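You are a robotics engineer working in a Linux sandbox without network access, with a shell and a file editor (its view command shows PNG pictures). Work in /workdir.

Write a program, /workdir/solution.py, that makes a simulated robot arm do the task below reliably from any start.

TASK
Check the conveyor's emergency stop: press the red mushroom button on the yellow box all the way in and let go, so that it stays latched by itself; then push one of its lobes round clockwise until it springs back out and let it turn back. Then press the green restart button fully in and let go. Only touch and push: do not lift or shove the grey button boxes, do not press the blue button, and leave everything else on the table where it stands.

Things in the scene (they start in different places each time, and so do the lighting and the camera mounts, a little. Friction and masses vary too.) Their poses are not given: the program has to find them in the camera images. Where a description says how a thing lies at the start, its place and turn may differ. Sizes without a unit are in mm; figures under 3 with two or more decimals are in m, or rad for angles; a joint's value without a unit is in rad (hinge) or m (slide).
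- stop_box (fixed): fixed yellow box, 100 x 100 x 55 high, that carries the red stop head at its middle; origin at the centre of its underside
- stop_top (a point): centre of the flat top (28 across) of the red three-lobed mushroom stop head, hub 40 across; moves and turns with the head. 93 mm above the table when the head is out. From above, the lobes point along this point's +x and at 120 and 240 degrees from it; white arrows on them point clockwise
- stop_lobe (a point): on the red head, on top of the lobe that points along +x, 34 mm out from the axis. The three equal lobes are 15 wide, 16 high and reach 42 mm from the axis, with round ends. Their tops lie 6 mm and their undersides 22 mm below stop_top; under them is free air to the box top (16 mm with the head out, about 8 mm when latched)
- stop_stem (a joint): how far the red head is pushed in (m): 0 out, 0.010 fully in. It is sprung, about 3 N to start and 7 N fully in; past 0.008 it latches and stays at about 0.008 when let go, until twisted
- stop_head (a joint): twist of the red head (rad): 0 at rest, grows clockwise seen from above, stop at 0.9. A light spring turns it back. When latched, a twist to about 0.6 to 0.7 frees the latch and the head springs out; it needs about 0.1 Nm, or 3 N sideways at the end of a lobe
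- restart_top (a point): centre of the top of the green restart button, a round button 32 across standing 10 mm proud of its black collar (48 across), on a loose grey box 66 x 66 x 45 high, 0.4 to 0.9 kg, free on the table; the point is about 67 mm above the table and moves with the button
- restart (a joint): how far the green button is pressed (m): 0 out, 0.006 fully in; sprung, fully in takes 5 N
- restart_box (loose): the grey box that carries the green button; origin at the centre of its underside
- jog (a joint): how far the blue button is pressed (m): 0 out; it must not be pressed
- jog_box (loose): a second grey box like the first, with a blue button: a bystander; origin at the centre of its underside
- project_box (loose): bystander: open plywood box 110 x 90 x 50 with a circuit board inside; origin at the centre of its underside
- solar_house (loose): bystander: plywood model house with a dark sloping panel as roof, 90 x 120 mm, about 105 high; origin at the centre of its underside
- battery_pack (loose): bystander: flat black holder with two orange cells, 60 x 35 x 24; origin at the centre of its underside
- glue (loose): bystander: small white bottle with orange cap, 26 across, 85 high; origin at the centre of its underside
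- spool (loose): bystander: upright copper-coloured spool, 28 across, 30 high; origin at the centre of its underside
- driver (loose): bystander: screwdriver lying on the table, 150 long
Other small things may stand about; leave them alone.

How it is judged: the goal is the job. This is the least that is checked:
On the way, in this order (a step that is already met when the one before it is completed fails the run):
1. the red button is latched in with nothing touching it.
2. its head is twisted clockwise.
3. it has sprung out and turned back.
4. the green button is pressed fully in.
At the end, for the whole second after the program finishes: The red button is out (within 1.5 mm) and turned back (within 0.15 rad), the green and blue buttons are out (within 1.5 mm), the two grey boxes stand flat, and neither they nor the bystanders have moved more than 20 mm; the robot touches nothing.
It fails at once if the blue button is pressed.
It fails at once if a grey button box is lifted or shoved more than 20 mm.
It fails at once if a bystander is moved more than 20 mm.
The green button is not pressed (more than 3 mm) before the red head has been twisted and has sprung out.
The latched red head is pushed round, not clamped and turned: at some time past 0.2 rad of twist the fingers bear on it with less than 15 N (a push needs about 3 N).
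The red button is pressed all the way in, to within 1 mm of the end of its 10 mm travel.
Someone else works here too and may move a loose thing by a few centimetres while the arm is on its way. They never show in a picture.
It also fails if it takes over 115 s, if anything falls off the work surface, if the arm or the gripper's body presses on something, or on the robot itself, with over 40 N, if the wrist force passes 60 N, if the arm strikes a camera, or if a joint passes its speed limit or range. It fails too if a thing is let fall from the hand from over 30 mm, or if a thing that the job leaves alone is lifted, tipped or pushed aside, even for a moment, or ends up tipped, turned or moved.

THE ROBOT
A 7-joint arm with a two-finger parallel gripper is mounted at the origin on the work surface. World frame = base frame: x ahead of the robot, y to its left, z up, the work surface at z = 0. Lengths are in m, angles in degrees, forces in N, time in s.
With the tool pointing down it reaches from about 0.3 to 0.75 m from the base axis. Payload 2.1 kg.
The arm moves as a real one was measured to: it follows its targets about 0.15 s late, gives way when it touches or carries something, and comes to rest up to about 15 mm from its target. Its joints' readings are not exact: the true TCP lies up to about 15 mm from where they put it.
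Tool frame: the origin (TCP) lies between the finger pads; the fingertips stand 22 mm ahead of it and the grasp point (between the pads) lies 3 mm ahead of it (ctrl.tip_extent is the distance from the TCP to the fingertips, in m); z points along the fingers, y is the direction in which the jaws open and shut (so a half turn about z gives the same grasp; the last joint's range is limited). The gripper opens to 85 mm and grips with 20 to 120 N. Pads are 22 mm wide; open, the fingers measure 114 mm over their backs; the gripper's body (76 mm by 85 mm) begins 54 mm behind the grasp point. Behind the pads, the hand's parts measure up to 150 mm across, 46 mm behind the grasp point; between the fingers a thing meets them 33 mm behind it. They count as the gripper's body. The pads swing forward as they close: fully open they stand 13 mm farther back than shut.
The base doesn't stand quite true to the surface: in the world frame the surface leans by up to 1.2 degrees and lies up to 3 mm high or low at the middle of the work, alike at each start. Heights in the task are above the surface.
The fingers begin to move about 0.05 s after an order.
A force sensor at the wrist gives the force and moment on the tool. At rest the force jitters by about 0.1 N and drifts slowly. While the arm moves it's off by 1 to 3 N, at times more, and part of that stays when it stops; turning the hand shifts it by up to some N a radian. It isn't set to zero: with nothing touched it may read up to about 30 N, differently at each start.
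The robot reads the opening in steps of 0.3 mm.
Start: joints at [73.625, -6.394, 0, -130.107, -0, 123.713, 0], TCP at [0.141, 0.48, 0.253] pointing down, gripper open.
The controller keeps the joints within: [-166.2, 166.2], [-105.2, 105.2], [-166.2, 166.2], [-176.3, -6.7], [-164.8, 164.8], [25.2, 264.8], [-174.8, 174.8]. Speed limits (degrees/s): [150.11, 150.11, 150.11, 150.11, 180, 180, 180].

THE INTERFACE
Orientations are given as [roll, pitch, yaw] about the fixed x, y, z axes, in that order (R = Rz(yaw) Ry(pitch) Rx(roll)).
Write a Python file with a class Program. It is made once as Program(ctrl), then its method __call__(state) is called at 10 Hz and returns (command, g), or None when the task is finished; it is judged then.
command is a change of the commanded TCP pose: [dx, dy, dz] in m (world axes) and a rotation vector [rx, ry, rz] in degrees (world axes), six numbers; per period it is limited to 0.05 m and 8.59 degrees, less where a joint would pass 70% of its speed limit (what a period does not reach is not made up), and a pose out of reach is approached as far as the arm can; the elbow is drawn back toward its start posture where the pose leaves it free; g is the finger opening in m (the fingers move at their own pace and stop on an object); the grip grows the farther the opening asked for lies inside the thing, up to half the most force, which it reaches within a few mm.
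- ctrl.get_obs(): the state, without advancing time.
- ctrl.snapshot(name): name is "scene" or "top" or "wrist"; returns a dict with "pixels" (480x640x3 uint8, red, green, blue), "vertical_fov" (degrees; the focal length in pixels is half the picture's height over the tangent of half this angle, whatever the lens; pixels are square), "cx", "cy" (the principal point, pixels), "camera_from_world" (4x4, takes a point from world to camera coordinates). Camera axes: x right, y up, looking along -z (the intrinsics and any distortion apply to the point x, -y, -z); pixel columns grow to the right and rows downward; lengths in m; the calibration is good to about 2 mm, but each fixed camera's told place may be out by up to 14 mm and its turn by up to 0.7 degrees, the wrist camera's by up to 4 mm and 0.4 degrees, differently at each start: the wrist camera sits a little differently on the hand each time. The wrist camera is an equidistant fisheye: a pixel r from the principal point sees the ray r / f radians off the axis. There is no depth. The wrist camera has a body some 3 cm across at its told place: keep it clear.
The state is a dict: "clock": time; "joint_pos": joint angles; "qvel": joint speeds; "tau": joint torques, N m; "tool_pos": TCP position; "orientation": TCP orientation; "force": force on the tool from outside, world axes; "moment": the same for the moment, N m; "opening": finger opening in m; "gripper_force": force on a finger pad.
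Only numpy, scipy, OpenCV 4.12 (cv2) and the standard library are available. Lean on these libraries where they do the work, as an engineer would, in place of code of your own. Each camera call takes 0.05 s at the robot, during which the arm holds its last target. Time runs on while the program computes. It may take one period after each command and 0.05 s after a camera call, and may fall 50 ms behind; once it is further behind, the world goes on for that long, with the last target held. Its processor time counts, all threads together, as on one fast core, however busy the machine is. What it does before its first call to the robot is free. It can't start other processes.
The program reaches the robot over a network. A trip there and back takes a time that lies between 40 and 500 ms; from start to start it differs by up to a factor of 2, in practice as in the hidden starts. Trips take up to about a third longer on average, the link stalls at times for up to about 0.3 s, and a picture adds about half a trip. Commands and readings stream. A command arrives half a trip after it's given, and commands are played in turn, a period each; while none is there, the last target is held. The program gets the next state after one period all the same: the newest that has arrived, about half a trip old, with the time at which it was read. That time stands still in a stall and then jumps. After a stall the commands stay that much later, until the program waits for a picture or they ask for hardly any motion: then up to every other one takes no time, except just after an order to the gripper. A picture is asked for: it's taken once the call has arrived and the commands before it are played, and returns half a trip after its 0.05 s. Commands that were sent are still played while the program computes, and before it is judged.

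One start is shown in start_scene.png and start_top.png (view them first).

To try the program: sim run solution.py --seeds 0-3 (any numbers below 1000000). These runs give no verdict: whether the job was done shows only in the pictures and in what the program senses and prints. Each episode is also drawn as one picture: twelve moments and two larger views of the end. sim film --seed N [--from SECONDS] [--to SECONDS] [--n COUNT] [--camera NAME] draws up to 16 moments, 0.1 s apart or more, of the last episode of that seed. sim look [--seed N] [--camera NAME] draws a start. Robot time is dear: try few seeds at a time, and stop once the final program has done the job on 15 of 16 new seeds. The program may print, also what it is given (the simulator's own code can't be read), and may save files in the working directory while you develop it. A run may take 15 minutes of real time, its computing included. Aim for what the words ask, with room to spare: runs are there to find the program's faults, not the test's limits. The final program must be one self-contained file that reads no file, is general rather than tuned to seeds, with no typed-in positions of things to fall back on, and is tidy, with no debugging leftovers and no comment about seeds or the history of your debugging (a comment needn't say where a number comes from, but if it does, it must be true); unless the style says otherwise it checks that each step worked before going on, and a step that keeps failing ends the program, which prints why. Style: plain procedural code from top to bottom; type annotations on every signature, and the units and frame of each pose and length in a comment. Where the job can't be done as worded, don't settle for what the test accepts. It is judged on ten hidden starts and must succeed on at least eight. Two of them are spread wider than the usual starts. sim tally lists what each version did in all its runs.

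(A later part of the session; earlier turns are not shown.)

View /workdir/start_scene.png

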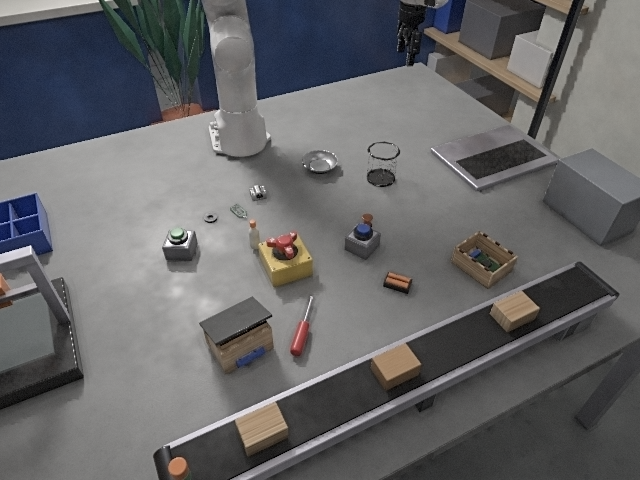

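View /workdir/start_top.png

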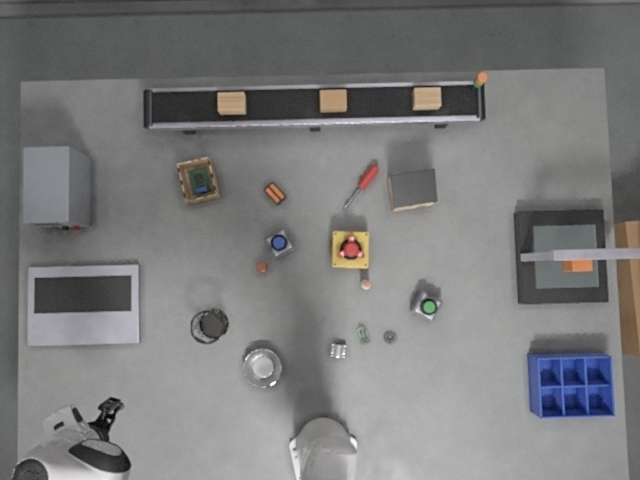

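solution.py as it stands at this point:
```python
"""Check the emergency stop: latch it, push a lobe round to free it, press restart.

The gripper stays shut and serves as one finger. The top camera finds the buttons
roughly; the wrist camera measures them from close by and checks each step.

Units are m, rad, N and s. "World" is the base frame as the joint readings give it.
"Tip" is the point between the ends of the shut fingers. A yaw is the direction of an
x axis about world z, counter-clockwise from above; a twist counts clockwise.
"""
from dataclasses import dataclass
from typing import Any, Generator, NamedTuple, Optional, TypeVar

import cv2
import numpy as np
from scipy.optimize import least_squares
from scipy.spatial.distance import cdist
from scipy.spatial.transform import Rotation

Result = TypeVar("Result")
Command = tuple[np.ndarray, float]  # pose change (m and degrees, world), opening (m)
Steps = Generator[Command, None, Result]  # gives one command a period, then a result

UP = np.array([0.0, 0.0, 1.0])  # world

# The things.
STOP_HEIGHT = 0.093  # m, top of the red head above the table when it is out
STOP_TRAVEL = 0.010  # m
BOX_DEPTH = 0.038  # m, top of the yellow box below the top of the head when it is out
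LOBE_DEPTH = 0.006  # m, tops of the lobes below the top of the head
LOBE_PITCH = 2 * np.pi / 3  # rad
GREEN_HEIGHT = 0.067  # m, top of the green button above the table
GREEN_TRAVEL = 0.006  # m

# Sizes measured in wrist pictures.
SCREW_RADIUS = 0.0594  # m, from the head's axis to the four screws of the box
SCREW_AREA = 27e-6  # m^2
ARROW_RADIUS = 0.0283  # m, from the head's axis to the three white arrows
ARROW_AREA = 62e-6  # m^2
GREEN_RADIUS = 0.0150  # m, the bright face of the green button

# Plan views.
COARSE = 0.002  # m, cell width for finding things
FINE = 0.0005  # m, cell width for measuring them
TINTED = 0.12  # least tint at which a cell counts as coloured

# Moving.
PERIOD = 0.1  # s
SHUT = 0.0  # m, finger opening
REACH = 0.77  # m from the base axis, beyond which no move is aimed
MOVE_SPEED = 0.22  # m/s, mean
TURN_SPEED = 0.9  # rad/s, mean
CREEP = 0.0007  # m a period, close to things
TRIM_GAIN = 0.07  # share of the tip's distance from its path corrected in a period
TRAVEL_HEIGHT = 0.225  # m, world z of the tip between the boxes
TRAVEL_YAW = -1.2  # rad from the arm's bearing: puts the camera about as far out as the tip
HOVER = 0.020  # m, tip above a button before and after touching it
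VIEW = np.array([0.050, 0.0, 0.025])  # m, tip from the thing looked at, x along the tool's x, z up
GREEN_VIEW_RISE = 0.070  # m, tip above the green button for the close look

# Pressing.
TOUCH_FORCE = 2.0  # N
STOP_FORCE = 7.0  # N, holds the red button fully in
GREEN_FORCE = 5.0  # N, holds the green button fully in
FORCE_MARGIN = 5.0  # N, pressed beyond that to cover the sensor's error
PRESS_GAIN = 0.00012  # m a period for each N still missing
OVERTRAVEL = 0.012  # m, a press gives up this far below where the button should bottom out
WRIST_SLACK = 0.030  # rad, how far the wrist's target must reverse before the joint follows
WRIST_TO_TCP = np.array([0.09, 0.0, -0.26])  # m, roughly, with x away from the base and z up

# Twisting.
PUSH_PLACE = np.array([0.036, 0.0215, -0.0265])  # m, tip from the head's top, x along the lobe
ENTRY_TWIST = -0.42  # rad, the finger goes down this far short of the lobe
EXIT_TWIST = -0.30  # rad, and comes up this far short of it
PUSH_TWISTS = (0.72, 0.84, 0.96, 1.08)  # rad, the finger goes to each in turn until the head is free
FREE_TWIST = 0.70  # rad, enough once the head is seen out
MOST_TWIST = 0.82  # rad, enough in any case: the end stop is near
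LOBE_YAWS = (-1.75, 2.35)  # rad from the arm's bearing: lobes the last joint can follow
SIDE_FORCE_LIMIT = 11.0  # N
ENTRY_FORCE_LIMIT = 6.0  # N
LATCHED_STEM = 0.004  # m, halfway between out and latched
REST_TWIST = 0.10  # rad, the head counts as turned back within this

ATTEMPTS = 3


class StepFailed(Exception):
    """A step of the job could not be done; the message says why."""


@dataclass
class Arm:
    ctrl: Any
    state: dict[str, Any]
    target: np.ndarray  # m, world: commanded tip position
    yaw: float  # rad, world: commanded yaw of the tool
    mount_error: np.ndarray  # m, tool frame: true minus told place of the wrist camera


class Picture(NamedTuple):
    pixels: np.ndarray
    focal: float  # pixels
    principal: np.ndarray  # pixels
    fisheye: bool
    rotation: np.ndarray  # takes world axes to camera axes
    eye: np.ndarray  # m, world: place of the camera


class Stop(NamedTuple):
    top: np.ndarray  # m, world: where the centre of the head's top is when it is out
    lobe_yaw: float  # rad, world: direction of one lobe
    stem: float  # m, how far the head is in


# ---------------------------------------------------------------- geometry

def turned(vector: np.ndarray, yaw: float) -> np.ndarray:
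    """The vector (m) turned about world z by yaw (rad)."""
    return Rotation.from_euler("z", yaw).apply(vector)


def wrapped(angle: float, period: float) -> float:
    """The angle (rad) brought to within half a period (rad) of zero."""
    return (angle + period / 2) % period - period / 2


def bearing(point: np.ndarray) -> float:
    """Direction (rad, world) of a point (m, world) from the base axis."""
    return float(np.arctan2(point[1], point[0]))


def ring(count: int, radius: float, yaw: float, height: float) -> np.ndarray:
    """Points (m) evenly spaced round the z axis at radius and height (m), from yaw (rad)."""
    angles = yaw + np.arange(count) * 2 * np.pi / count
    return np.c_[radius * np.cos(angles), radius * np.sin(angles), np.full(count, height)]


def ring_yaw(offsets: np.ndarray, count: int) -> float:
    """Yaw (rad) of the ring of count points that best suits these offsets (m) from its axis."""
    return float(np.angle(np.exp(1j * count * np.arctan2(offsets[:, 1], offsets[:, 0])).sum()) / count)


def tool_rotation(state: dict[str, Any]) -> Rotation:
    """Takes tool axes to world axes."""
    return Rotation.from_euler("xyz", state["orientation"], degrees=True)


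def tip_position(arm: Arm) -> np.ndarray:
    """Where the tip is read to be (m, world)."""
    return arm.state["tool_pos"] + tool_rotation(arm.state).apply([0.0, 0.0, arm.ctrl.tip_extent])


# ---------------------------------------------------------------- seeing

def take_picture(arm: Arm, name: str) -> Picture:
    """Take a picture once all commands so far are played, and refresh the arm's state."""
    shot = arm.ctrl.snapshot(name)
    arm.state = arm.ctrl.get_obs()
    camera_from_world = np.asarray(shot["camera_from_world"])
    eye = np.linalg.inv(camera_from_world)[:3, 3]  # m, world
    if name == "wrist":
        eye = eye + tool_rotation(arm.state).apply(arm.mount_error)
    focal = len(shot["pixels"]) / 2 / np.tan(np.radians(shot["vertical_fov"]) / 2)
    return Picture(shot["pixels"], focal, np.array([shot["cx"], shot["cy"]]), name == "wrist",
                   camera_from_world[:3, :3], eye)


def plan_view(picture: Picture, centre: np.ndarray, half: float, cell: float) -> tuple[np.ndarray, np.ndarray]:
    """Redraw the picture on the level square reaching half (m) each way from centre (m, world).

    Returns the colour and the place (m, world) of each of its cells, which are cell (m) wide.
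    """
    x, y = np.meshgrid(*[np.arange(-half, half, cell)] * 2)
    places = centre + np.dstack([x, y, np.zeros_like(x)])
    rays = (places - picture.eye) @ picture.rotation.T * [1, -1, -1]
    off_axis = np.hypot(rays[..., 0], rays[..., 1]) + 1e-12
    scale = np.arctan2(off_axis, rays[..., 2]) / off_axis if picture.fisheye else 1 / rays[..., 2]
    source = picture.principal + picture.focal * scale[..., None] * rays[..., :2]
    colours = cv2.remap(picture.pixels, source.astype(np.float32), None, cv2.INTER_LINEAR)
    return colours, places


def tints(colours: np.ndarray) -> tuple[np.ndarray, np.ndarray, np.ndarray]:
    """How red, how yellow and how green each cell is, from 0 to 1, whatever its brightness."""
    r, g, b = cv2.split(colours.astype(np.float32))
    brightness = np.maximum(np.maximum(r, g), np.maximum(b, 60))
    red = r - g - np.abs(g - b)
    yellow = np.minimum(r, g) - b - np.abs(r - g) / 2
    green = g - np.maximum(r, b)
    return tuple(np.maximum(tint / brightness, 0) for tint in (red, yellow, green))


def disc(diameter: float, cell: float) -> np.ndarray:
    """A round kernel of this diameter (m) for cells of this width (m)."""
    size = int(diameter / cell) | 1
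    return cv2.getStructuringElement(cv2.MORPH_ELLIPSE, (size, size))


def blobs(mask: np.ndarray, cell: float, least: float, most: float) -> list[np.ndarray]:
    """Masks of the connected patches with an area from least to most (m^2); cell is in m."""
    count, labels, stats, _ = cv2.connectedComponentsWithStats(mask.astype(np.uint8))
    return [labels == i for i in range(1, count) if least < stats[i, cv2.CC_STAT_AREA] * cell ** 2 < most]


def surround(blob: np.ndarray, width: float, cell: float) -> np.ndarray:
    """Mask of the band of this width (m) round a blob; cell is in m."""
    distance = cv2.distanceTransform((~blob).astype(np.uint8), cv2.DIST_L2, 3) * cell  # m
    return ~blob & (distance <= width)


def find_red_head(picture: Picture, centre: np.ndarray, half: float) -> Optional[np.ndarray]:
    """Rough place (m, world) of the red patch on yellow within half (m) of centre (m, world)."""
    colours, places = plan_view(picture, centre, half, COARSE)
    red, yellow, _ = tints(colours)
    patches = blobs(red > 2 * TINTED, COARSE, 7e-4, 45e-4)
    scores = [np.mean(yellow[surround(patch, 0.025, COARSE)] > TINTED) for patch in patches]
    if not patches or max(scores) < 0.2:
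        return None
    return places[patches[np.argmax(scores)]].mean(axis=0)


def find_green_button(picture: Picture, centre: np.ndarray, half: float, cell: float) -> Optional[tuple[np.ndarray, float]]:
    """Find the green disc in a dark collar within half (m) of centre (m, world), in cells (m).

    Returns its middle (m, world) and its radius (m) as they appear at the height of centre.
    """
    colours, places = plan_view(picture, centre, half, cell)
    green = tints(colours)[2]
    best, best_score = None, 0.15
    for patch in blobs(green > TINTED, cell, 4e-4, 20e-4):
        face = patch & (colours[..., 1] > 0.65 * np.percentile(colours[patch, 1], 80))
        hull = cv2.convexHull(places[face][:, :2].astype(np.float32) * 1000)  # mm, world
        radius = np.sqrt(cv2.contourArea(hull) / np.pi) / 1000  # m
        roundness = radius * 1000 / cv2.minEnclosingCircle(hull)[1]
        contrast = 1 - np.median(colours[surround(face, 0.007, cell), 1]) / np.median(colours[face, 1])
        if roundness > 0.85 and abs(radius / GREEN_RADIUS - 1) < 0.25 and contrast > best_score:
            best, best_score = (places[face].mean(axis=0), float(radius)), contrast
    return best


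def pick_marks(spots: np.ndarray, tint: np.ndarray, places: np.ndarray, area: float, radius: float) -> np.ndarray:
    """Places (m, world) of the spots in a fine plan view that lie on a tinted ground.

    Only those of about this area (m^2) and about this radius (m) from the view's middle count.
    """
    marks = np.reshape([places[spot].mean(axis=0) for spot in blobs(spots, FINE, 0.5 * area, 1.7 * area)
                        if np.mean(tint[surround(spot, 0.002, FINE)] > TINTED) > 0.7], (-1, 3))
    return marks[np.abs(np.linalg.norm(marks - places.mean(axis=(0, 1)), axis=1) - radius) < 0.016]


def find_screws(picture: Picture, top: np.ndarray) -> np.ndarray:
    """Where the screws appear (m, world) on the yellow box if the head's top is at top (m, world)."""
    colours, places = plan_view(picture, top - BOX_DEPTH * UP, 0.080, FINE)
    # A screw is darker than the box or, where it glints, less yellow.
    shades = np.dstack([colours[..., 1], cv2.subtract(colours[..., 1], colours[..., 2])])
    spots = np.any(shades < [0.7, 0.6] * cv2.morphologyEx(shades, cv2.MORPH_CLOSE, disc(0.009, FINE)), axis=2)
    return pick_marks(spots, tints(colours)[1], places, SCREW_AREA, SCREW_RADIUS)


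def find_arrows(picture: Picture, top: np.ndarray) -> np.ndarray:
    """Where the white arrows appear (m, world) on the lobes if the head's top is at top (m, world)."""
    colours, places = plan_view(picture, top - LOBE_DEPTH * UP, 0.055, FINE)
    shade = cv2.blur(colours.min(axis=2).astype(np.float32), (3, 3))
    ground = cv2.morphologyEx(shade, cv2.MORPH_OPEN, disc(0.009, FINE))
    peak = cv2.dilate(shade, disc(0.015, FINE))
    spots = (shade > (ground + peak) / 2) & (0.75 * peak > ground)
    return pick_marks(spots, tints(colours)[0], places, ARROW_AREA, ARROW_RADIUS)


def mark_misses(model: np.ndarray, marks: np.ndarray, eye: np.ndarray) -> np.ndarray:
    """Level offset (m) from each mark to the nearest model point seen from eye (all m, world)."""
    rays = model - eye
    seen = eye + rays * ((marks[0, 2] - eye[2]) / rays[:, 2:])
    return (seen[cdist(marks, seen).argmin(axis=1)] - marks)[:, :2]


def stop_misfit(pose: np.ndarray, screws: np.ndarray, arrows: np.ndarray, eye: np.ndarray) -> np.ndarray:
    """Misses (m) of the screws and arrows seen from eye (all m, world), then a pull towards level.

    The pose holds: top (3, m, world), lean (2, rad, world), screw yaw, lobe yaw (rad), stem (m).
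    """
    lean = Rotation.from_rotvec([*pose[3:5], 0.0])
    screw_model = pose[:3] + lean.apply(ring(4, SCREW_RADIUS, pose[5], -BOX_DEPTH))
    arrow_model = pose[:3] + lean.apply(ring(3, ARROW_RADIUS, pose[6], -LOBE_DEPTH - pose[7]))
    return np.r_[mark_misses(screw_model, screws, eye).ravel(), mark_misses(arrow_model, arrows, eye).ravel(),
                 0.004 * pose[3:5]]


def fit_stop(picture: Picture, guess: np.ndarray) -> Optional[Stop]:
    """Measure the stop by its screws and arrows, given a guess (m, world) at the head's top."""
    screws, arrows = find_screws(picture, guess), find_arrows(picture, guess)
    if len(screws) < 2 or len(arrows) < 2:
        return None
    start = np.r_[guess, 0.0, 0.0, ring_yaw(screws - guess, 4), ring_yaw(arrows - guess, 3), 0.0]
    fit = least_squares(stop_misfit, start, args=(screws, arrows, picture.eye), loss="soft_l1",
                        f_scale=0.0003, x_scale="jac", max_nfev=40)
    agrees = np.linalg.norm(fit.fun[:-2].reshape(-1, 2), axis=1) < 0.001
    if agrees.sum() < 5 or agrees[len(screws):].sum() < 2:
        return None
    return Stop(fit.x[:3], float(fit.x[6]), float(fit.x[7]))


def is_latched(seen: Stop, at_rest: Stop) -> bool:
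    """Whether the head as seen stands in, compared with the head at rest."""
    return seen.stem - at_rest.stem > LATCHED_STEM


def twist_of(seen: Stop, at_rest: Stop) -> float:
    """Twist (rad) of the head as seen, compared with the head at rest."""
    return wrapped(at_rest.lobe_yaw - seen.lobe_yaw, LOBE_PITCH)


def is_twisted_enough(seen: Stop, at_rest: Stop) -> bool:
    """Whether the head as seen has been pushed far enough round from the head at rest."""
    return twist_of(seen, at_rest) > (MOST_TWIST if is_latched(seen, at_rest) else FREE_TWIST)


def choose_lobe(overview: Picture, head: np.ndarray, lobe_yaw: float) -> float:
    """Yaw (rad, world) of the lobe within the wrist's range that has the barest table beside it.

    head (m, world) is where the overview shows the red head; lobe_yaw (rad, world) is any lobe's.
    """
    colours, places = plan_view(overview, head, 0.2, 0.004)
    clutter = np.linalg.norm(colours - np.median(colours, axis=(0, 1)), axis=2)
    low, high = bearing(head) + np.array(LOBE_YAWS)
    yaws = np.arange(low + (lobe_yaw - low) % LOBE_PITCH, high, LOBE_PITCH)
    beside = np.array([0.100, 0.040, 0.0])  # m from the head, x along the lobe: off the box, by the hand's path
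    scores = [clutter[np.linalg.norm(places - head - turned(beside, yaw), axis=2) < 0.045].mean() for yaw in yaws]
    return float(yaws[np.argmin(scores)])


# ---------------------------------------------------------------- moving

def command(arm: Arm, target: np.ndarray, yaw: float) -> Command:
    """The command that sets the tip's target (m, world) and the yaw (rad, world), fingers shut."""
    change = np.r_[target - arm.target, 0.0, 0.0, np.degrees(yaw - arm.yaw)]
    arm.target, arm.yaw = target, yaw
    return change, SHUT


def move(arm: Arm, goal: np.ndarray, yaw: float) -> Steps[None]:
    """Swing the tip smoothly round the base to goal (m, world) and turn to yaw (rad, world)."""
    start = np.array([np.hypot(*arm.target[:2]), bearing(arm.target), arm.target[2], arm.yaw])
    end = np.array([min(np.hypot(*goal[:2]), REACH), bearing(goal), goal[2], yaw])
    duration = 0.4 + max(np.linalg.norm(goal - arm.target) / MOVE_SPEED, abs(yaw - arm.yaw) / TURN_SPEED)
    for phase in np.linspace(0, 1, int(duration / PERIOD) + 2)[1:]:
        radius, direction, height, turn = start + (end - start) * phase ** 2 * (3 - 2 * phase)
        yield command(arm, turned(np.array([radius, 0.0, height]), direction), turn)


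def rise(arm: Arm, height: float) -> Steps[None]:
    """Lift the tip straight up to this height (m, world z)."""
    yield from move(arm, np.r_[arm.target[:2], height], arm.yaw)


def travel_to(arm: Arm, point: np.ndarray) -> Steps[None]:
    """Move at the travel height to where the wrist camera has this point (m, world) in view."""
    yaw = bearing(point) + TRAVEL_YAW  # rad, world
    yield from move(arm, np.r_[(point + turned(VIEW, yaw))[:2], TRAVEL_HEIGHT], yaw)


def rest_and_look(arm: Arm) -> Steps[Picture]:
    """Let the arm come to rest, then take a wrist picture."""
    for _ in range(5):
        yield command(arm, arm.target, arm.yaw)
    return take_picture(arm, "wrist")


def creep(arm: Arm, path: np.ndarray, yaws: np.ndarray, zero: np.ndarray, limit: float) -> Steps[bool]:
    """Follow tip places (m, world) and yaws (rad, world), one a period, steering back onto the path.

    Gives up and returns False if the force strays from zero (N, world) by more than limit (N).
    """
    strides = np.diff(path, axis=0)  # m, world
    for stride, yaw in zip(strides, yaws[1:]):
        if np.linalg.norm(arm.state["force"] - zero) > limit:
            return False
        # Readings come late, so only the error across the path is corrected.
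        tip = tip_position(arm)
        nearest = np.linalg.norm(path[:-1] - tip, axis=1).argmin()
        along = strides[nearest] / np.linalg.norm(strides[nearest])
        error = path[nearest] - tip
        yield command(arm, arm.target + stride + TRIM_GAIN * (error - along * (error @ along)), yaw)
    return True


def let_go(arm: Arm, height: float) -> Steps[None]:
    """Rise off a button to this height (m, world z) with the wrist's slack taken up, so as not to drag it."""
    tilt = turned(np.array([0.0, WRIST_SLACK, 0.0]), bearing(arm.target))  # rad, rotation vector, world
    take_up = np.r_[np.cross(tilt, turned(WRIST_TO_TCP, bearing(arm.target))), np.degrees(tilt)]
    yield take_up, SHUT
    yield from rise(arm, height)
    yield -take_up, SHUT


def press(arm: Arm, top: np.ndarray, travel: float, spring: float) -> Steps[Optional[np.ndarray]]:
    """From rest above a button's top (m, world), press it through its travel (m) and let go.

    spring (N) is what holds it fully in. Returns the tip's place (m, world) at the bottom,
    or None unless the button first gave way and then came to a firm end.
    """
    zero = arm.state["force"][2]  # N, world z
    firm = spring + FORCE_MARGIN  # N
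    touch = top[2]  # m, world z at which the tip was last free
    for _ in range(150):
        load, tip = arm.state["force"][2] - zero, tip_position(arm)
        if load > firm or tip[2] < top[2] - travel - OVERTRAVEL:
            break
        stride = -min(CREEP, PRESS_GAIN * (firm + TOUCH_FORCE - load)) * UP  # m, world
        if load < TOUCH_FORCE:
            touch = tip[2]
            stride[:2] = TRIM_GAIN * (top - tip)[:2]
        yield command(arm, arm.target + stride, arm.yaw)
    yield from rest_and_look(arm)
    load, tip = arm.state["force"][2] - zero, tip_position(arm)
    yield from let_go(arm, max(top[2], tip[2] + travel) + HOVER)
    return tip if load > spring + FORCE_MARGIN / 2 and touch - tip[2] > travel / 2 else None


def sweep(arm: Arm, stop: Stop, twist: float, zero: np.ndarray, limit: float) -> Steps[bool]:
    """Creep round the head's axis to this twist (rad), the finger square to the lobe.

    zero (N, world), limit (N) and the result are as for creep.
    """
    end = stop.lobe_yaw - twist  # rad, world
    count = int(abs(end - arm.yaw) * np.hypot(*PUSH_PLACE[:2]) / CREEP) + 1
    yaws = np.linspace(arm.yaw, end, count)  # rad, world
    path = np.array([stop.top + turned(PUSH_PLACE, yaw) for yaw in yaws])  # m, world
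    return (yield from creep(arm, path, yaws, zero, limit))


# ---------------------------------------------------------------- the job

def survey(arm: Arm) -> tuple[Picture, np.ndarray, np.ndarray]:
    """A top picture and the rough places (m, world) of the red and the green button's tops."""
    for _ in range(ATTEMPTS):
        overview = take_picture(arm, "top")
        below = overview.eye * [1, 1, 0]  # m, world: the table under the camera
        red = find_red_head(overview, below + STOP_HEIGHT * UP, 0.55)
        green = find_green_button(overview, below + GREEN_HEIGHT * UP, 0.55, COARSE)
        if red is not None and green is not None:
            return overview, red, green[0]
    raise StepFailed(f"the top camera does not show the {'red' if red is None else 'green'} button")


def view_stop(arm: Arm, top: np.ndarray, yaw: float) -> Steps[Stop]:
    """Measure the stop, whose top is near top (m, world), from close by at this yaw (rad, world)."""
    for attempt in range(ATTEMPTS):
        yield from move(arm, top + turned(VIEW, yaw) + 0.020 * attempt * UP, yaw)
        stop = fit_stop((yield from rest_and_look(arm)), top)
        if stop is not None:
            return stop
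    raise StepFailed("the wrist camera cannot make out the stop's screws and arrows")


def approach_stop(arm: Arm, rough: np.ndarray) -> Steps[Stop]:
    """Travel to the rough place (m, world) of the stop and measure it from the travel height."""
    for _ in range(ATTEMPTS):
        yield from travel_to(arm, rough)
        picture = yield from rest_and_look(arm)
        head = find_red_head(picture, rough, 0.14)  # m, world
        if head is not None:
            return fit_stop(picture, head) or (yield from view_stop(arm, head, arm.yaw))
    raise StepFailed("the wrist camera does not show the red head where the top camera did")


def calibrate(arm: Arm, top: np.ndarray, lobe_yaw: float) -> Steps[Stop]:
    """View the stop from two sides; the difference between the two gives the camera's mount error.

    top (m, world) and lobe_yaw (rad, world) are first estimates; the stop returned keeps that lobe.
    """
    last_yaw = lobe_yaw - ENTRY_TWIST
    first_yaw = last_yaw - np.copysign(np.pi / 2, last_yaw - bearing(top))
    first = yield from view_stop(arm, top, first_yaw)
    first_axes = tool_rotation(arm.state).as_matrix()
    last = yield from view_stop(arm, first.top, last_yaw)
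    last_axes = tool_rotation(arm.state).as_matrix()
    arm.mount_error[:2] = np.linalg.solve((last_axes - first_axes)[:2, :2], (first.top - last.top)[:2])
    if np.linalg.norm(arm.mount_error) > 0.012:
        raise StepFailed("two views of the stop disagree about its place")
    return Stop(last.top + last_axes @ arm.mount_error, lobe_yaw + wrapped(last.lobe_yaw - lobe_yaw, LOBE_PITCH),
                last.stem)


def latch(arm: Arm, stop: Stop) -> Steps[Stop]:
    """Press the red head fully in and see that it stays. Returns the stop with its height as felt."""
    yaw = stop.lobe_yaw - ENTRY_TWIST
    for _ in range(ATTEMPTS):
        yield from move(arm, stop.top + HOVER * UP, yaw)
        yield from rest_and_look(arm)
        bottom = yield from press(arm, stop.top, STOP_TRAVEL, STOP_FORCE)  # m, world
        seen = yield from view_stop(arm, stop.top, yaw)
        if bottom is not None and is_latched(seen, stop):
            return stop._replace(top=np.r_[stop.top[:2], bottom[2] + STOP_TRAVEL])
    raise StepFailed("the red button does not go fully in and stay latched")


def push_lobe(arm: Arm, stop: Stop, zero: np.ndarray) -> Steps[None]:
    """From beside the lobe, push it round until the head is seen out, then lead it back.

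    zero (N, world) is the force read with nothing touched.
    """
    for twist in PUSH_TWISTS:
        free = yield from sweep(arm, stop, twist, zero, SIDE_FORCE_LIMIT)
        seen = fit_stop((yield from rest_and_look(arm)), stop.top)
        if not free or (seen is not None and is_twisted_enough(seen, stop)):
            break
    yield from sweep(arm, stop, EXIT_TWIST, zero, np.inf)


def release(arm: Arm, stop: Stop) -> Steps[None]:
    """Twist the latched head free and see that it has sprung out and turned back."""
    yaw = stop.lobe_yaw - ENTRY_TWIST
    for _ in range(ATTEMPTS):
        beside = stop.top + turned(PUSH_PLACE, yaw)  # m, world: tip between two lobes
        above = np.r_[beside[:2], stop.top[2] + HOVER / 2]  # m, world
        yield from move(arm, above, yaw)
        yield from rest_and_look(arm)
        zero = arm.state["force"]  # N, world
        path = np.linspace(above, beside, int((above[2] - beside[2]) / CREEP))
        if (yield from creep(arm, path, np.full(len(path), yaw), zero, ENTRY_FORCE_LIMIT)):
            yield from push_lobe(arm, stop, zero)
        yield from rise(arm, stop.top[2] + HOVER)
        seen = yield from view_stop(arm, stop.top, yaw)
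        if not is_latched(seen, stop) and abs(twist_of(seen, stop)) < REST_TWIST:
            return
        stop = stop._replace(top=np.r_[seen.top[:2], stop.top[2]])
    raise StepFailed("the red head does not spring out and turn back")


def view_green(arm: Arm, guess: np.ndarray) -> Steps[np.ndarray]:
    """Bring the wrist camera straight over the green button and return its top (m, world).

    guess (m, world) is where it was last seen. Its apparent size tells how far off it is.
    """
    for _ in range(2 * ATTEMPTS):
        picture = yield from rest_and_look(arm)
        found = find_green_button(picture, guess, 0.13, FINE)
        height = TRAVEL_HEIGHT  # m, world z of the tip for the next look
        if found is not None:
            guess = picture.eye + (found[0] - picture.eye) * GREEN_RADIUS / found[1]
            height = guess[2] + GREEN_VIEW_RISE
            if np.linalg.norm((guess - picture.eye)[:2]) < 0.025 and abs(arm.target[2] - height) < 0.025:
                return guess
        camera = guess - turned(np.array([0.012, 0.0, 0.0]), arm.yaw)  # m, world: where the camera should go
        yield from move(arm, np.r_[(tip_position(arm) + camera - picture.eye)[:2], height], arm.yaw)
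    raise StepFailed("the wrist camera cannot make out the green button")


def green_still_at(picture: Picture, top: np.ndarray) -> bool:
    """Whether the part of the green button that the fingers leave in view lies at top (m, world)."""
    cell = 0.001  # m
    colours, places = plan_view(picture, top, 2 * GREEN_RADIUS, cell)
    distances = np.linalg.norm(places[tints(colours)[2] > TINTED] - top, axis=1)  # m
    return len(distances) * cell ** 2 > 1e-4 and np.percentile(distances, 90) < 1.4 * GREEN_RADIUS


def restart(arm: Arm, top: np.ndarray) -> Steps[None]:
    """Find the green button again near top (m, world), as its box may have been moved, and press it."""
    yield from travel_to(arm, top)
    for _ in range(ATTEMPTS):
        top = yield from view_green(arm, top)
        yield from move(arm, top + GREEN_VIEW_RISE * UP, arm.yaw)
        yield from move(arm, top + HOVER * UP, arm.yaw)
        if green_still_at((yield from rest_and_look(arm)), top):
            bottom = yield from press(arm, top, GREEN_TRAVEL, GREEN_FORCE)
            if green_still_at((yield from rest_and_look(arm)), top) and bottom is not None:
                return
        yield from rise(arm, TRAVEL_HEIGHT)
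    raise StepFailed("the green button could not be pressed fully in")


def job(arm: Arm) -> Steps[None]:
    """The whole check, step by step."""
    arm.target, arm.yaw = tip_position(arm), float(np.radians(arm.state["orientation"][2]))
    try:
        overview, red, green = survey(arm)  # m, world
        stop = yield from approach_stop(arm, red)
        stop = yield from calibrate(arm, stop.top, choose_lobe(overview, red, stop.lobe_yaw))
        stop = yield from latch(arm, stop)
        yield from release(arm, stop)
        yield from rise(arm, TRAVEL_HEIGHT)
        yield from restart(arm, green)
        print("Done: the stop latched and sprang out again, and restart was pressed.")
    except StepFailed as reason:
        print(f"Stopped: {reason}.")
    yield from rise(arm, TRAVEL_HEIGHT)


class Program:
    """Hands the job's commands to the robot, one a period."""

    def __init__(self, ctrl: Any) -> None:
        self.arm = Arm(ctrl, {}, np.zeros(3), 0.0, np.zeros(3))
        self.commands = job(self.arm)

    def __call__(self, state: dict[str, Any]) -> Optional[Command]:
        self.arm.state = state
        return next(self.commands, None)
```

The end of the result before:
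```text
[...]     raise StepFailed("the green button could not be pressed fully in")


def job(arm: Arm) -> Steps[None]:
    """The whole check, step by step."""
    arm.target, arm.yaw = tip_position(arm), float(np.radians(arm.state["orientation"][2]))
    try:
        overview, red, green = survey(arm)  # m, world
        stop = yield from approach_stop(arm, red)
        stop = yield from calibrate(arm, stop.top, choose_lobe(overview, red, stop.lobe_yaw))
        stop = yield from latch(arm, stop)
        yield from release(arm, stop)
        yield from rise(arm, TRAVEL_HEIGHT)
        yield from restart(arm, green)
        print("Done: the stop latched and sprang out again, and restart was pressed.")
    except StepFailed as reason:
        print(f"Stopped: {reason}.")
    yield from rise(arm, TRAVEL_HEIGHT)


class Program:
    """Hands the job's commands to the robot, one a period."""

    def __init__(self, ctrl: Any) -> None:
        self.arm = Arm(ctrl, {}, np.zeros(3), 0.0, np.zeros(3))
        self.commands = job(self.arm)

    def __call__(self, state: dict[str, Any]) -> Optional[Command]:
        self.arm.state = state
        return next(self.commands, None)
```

```bash
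cd /workdir; python3 - <<'E'
s=open('solution.py').read()
def rep(a,b):
    global s
    assert s.count(a)==1,a
    s=s.replace(a,b)
rep('''    for _ in range(ATTEMPTS):
        yield from move(arm, stop.top + HOVER * UP, yaw)''','''    sunk = 0.0  # m, how far in the head already stands
    for _ in range(ATTEMPTS):
        yield from move(arm, stop.top + HOVER * UP, yaw)''')
rep("press(arm, stop.top, STOP_TRAVEL, STOP_FORCE)","press(arm, stop.top - sunk * UP, STOP_TRAVEL - sunk, STOP_FORCE)")
rep('''bottom[2] + STOP_TRAVEL])
''','''bottom[2] + STOP_TRAVEL])
        sunk = LATCHED_STEM if is_latched(seen, stop) else 0.0
''')
rep("LATCHED_STEM = 0.004  # m, halfway between out and latched\n","")
rep("STOP_TRAVEL = 0.010  # m\n","STOP_TRAVEL = 0.010  # m\nLATCHED_STEM = 0.008  # m, how far in the latched head stays\n")
rep("at_rest.stem > LATCHED_STEM","at_rest.stem > LATCHED_STEM / 2")
rep("half: float, cell: float) -> Optional[tuple","half: float,\n                      cell: float) -> Optional[tuple")
rep("# m, the bright face of the green button","# m, how large the green button's bright face appears")
rep("def ring(count: int, radius: float, yaw: float, height: float) -> np.ndarray:\n    \"\"\"Points (m) evenly spaced round the z axis at","def ring(count: int, radius: float, yaw: float, height: float) -> np.ndarray:\n    \"\"\"Offsets (m, world axes) evenly spaced round z at")
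rep("best suits these offsets (m) from its axis","best suits these offsets (m, world axes) from its axis")
open('solution.py','w').write(s)
E
python3 - <<'E'
import pickle,glob,numpy as np,solution as S
for f in glob.glob('data/r_*'):
    L,P=pickle.load(open(f,'rb')); o=[]
    for p,st,k in P:
        if k and k[0]=='still':
            c,pl=S.plan_view(S.Picture(*p),k[1],.03,.001); d=np.linalg.norm(pl[S.tints(c)[2]>S.TINTED]-k[1],axis=1); o.append((len(d),round(float(np.percentile(d,90))*1e3,1)))
    print(f,o,'pad %.1f'%max(l[0]['gripper_force'] for l in L if 'push_lobe' in l[4]))
E
cat > fault.py <<'E'
N={'g':0,'p':0}
_vg=view_green
def view_green(arm,g):
    r=yield from _vg(arm,g); N['g']+=1
    return r+np.array([0.015,0.02,0])*(N['g']==1)
_pl=push_lobe
def push_lobe(arm,stop,zero):
    global PUSH_TWISTS
    N['p']+=1; k=PUSH_TWISTS
    if N['p']==1: PUSH_TWISTS=(0.3,)
    yield from _pl(arm,stop,zero); PUSH_TWISTS=k
def restart(arm,top):
    yield from _rs(arm,top+np.array([0.04,-0.04,0]))
E
cat solution.py tail.py fault.py > dev.py; sim run dev.py --seeds 8
```

```text
data/r_332265.pkl [(688, 18.4), (734, 18.3)] pad 1.8
data/r_276246.pkl [(508, 19.3), (638, 19.3), (518, 19.7), (643, 19.7), (525, 19.6), (647, 19.7)] pad 1.6
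data/r_755382.pkl [(582, 19.2), (784, 18.7)] pad 1.9
data/r_135741.pkl [(599, 19.1), (685, 18.9)] pad 1.2
data/r_987163.pkl [(564, 18.4), (702, 18.0)] pad 1.7
data/r_861487.pkl [(503, 19.1), (686, 18.4)] pad 1.3
data/r_830614.pkl [(666, 19.1), (734, 19.0)] pad 1.5
data/r_597567.pkl [(623, 19.1), (742, 18.7)] pad 1.6
data/r_280487.pkl [(548, 19.0), (723, 18.2)] pad 1.2
data/r_640698.pkl [(608, 18.8), (716, 18.4)] pad 1.4
data/r_942714.pkl [(519, 18.6), (712, 17.8)] pad 1.5
data/r_510904.pkl [(576, 19.1), (730, 18.4)] pad 1.3
seed 8: ran (96.52 s, 0.06 s of it while the program computed)
  peaks (forces smoothed over 0.04 s; joint_speed as a share of its limit): {'wrist_N': 18.99, 'joint_speed': 0.3}
  printed:
    0.5 green [ 456.8 -302.4   67. ] r 15.31
    5.1 fit [497.1  20.7  97.6] yaw 0.47 stem 2.0
    7.3 fit [497.4  24.1  98. ] yaw 0.47 stem 1.3
    10.6 fit [500.1  27.7  99.1] yaw 0.47 stem 1.5
    21.5 press [  0.   -0.  -12.2] Fz 18.9 Fxy 4.9 mount [-2.4 -2.1  0. ]
    23.3 fit [497.   27.4  99.3] yaw 0.48 stem 9.5
    35.7 fit [497.2  29.   98.8] yaw 0.22 stem 8.6
    41.6 fit [496.9  27.6  99.1] yaw 0.47 stem 9.3
    56.4 fit [497.4  28.7  98.1] yaw -0.18 stem 0.2
    58.2 fit [497.2  28.9  98.7] yaw -0.31 stem 0.9
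    67.3 fit [496.9  27.5  99.1] yaw 0.47 stem 1.3
    72.7 green [ 452.8 -308.3   67. ] r 15.11
    74.9 green [ 454.4 -304.3   69.1] r 15.13
    77.6 NOT STILL
    79.8 green [ 456.1 -307.6   70.9] r 15.17
    82.0 green [ 454.8 -304.4   74.1] r 14.74
    92.6 press [-0.4  0.7 -6.9] Fz 16.2 Fxy 4.0 mount [-2.4 -2.1  0. ]
    Done: the stop latched and sprang out again, and restart was pressed.
    tag 046521 max q7 70
seed 8 drawn, picture: /workdir/pics/film_17_8.png
1 run
```

```bash
cd /workdir; sed -i 's/cell \*\* 2 > 1e-4 and np.percentile(distances, 90) < 1.4 \* GREEN_RADIUS/cell ** 2 > 2.5e-4 and np.percentile(distances, 90) < 1.6 * GREEN_RADIUS/' solution.py; grep -n "1.6 \* GREEN" solution.py; sim run solution.py --seeds 2000-2007
```

```text
557:    return len(distances) * cell ** 2 > 2.5e-4 and np.percentile(distances, 90) < 1.6 * GREEN_RADIUS
seed 2000: ran (68.99 s, 0.18 s of it while the program computed)
  peaks (forces smoothed over 0.04 s; joint_speed as a share of its limit): {'wrist_N': 18.42, 'joint_speed': 0.32}
  printed:
    Done: the stop latched and sprang out again, and restart was pressed.
seed 2001: ran (67.34 s, 0.14 s of it while the program computed)
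  peaks (forces smoothed over 0.04 s; joint_speed as a share of its limit): {'wrist_N': 18.72, 'joint_speed': 0.39}
  printed:
    Done: the stop latched and sprang out again, and restart was pressed.
seed 2002: ran (70.08 s, 0.13 s of it while the program computed)
  peaks (forces smoothed over 0.04 s; joint_speed as a share of its limit): {'wrist_N': 17.89, 'joint_speed': 0.39}
  printed:
    Done: the stop latched and sprang out again, and restart was pressed.
seed 2003: ran (66.0 s, 0.13 s of it while the program computed)
  peaks (forces smoothed over 0.04 s; joint_speed as a share of its limit): {'wrist_N': 17.34, 'joint_speed': 0.3}
  printed:
    Done: the stop latched and sprang out again, and restart was pressed.
seed 2004: ran (70.29 s, 0.05 s of it while the program computed)
  peaks (forces smoothed over 0.04 s; joint_speed as a share of its limit): {'wrist_N': 18.05, 'joint_speed': 0.33}
  printed:
    Done: the stop latched and sprang out again, and restart was pressed.
seed 2005: ran (70.62 s, 0.11 s of it while the program computed)
  peaks (forces smoothed over 0.04 s; joint_speed as a share of its limit): {'wrist_N': 17.51, 'joint_speed': 0.31}
  printed:
    Done: the stop latched and sprang out again, and restart was pressed.
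seed 2006: ran (71.15 s, 0.1 s of it while the program computed)
  peaks (forces smoothed over 0.04 s; joint_speed as a share of its limit): {'wrist_N': 17.48, 'joint_speed': 0.3}
  printed:
    Done: the stop latched and sprang out again, and restart was pressed.
seed 2007: ran (70.33 s, 0.13 s of it while the program computed)
  peaks (forces smoothed over 0.04 s; joint_speed as a share of its limit): {'wrist_N': 19.49, 'joint_speed': 0.32}
  printed:
    Done: the stop latched and sprang out again, and restart was pressed.
seed 2000 drawn, picture: /workdir/pics/film_25_2000.png
seed 2001 drawn, picture: /workdir/pics/film_25_2001.png
seed 2002 drawn, picture: /workdir/pics/film_25_2002.png
seed 2003 drawn, picture: /workdir/pics/film_25_2003.png
seed 2004 drawn, picture: /workdir/pics/film_25_2004.png
seed 2005 drawn, picture: /workdir/pics/film_25_2005.png
seed 2006 drawn, picture: /workdir/pics/film_25_2006.png
seed 2007 drawn, picture: /workdir/pics/film_25_2007.png
8 run
```

```bash
cd /workdir; sim run solution.py --seeds 2008-2015 | grep -v drawn
python3 - <<'E'
import cv2,glob,numpy as np
o=[]
for s in range(2000,2016):
    a=cv2.imread(glob.glob(f'pics/film_*_{s}.png')[0]); f=a[0:225,0:300]; l=a[450:675,900:1200]
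    g=[cv2.cvtColor(x,cv2.COLOR_BGR2GRAY) for x in (f,l)]
    o.append(cv2.putText(cv2.resize(np.dstack([g[0],g[1],g[0]])[45:195,20:270],None,fx=2,fy=2,interpolation=cv2.INTER_CUBIC),str(s),(5,20),0,.6,(0,255,255),2))
cv2.imwrite('m.png',np.vstack([np.hstack(o[k:k+4]) for k in range(0,16,4)]))
E
sim tally
```

View /workdir/m.png

```text
seed 2008: ran (68.51 s, 0.08 s of it while the program computed)
  peaks (forces smoothed over 0.04 s; joint_speed as a share of its limit): {'wrist_N': 18.25, 'joint_speed': 0.32}
  printed:
    Done: the stop latched and sprang out again, and restart was pressed.
seed 2009: ran (68.54 s, 0.14 s of it while the program computed)
  peaks (forces smoothed over 0.04 s; joint_speed as a share of its limit): {'wrist_N': 17.51, 'joint_speed': 0.41}
  printed:
    Done: the stop latched and sprang out again, and restart was pressed.
seed 2010: ran (66.65 s, 0.15 s of it while the program computed)
  peaks (forces smoothed over 0.04 s; joint_speed as a share of its limit): {'wrist_N': 18.29, 'joint_speed': 0.31}
  printed:
    Done: the stop latched and sprang out again, and restart was pressed.
seed 2011: ran (71.83 s, 0.33 s of it while the program computed)
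  peaks (forces smoothed over 0.04 s; joint_speed as a share of its limit): {'wrist_N': 17.95, 'joint_speed': 0.43}
  printed:
    Done: the stop latched and sprang out again, and restart was pressed.
seed 2012: ran (66.88 s, 0.12 s of it while the program computed)
  peaks (forces smoothed over 0.04 s; joint_speed as a share of its limit): {'wrist_N': 17.24, 'joint_speed': 0.31}
  printed:
    Done: the stop latched and sprang out again, and restart was pressed.
seed 2013: ran (68.99 s, 0.1 s of it while the program computed)
  peaks (forces smoothed over 0.04 s; joint_speed as a share of its limit): {'wrist_N': 17.5, 'joint_speed': 0.34}
  printed:
    Done: the stop latched and sprang out again, and restart was pressed.
seed 2014: ran (68.58 s, 0.05 s of it while the program computed)
  peaks (forces smoothed over 0.04 s; joint_speed as a share of its limit): {'wrist_N': 17.74, 'joint_speed': 0.32}
  printed:
    Done: the stop latched and sprang out again, and restart was pressed.
seed 2015: ran (69.86 s, 0.07 s of it while the program computed)
  peaks (forces smoothed over 0.04 s; joint_speed as a share of its limit): {'wrist_N': 17.81, 'joint_speed': 0.3}
  printed:
    Done: the stop latched and sprang out again, and restart was pressed.
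8 run
version 1, explore.py: 1 runs, on seeds 1; peak wrist force 0 N, highest fall 0 mm, largest shift of a thing to be left alone 0 mm
version 2, explore.py: 1 runs, on seeds 1; peak wrist force 2 N, highest fall 0 mm, largest shift of a thing to be left alone 0 mm
version 3, dev.py: 1 runs, on seeds 1; peak wrist force 14 N, highest fall 0 mm, largest shift of a thing to be left alone 8 mm
version 4, dev.py: 4 runs, on seeds 2-5; peak wrist force 19 N, highest fall 0 mm, largest shift of a thing to be left alone 2 mm
version 5, dev.py: 4 runs, on seeds 4-7; peak wrist force 18 N, highest fall 0 mm, largest shift of a thing to be left alone 0 mm
version 6, dev.py: 5 runs, on seeds 108,116,124,130,135; peak wrist force 18 N, highest fall 0 mm, largest shift of a thing to be left alone 1 mm
version 7, dev.py: 1 runs, on seeds 8; peak wrist force 19 N, highest fall 0 mm, largest shift of a thing to be left alone 0 mm
version 8, solution.py as it stands: 16 runs, on seeds 2000-2015; peak wrist force 20 N, highest fall 0 mm, largest shift of a thing to be left alone 1 mm
```

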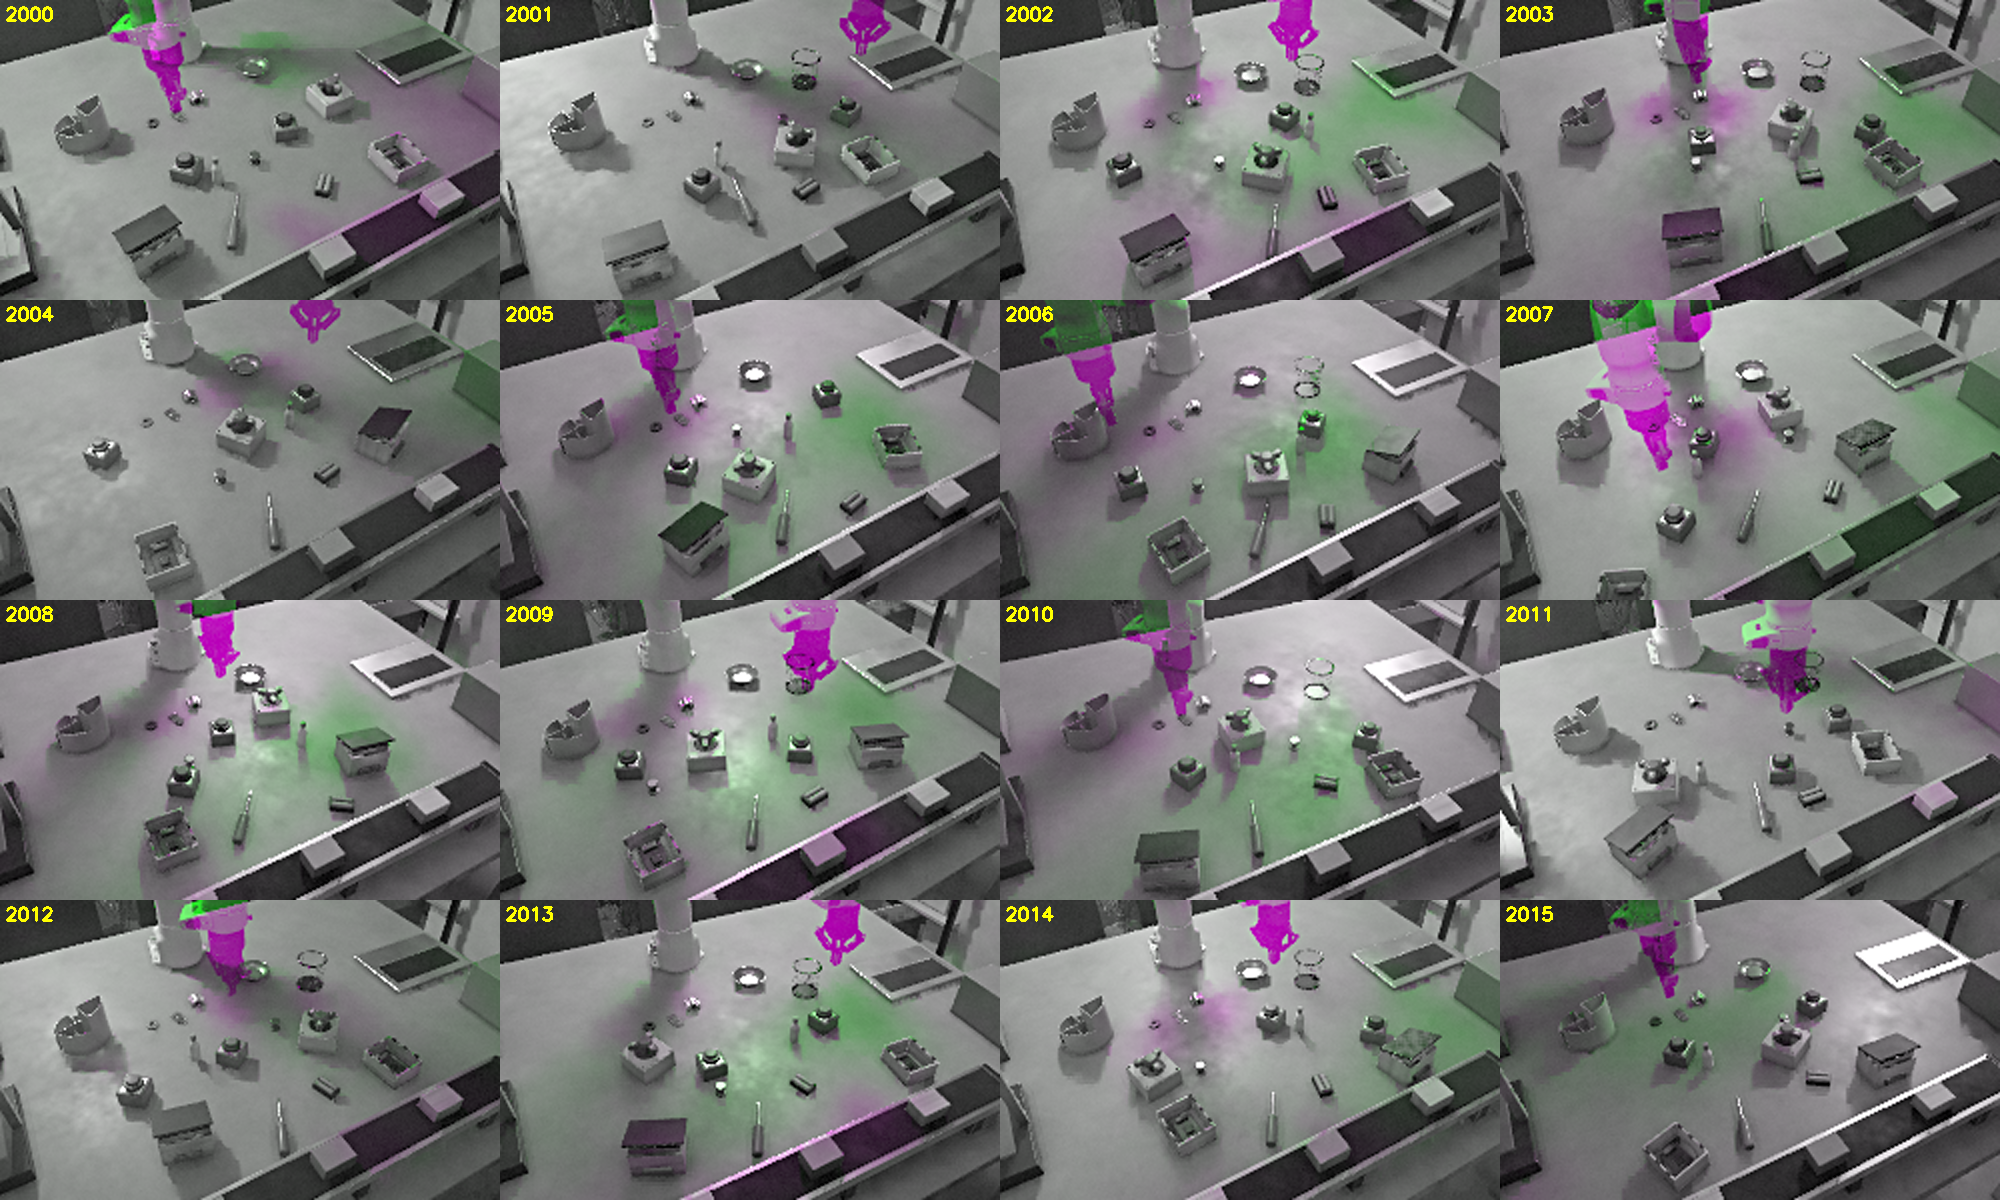

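```bash
cd /workdir; mkdir -p dev; mv an.py an2.py an3.py dbg.py dev.py explore.py fault.py off.py replay.py st.py tail.py tr.py tt.py m.png m2.png data tops dev/; ls; sim tally | tail -1
```

```text
dev
pics
solution.py
start_scene.png
start_top.png
version 8, solution.py as it stands: 16 runs, on seeds 2000-2015; peak wrist force 20 N, highest fall 0 mm, largest shift of a thing to be left alone 1 mm
```

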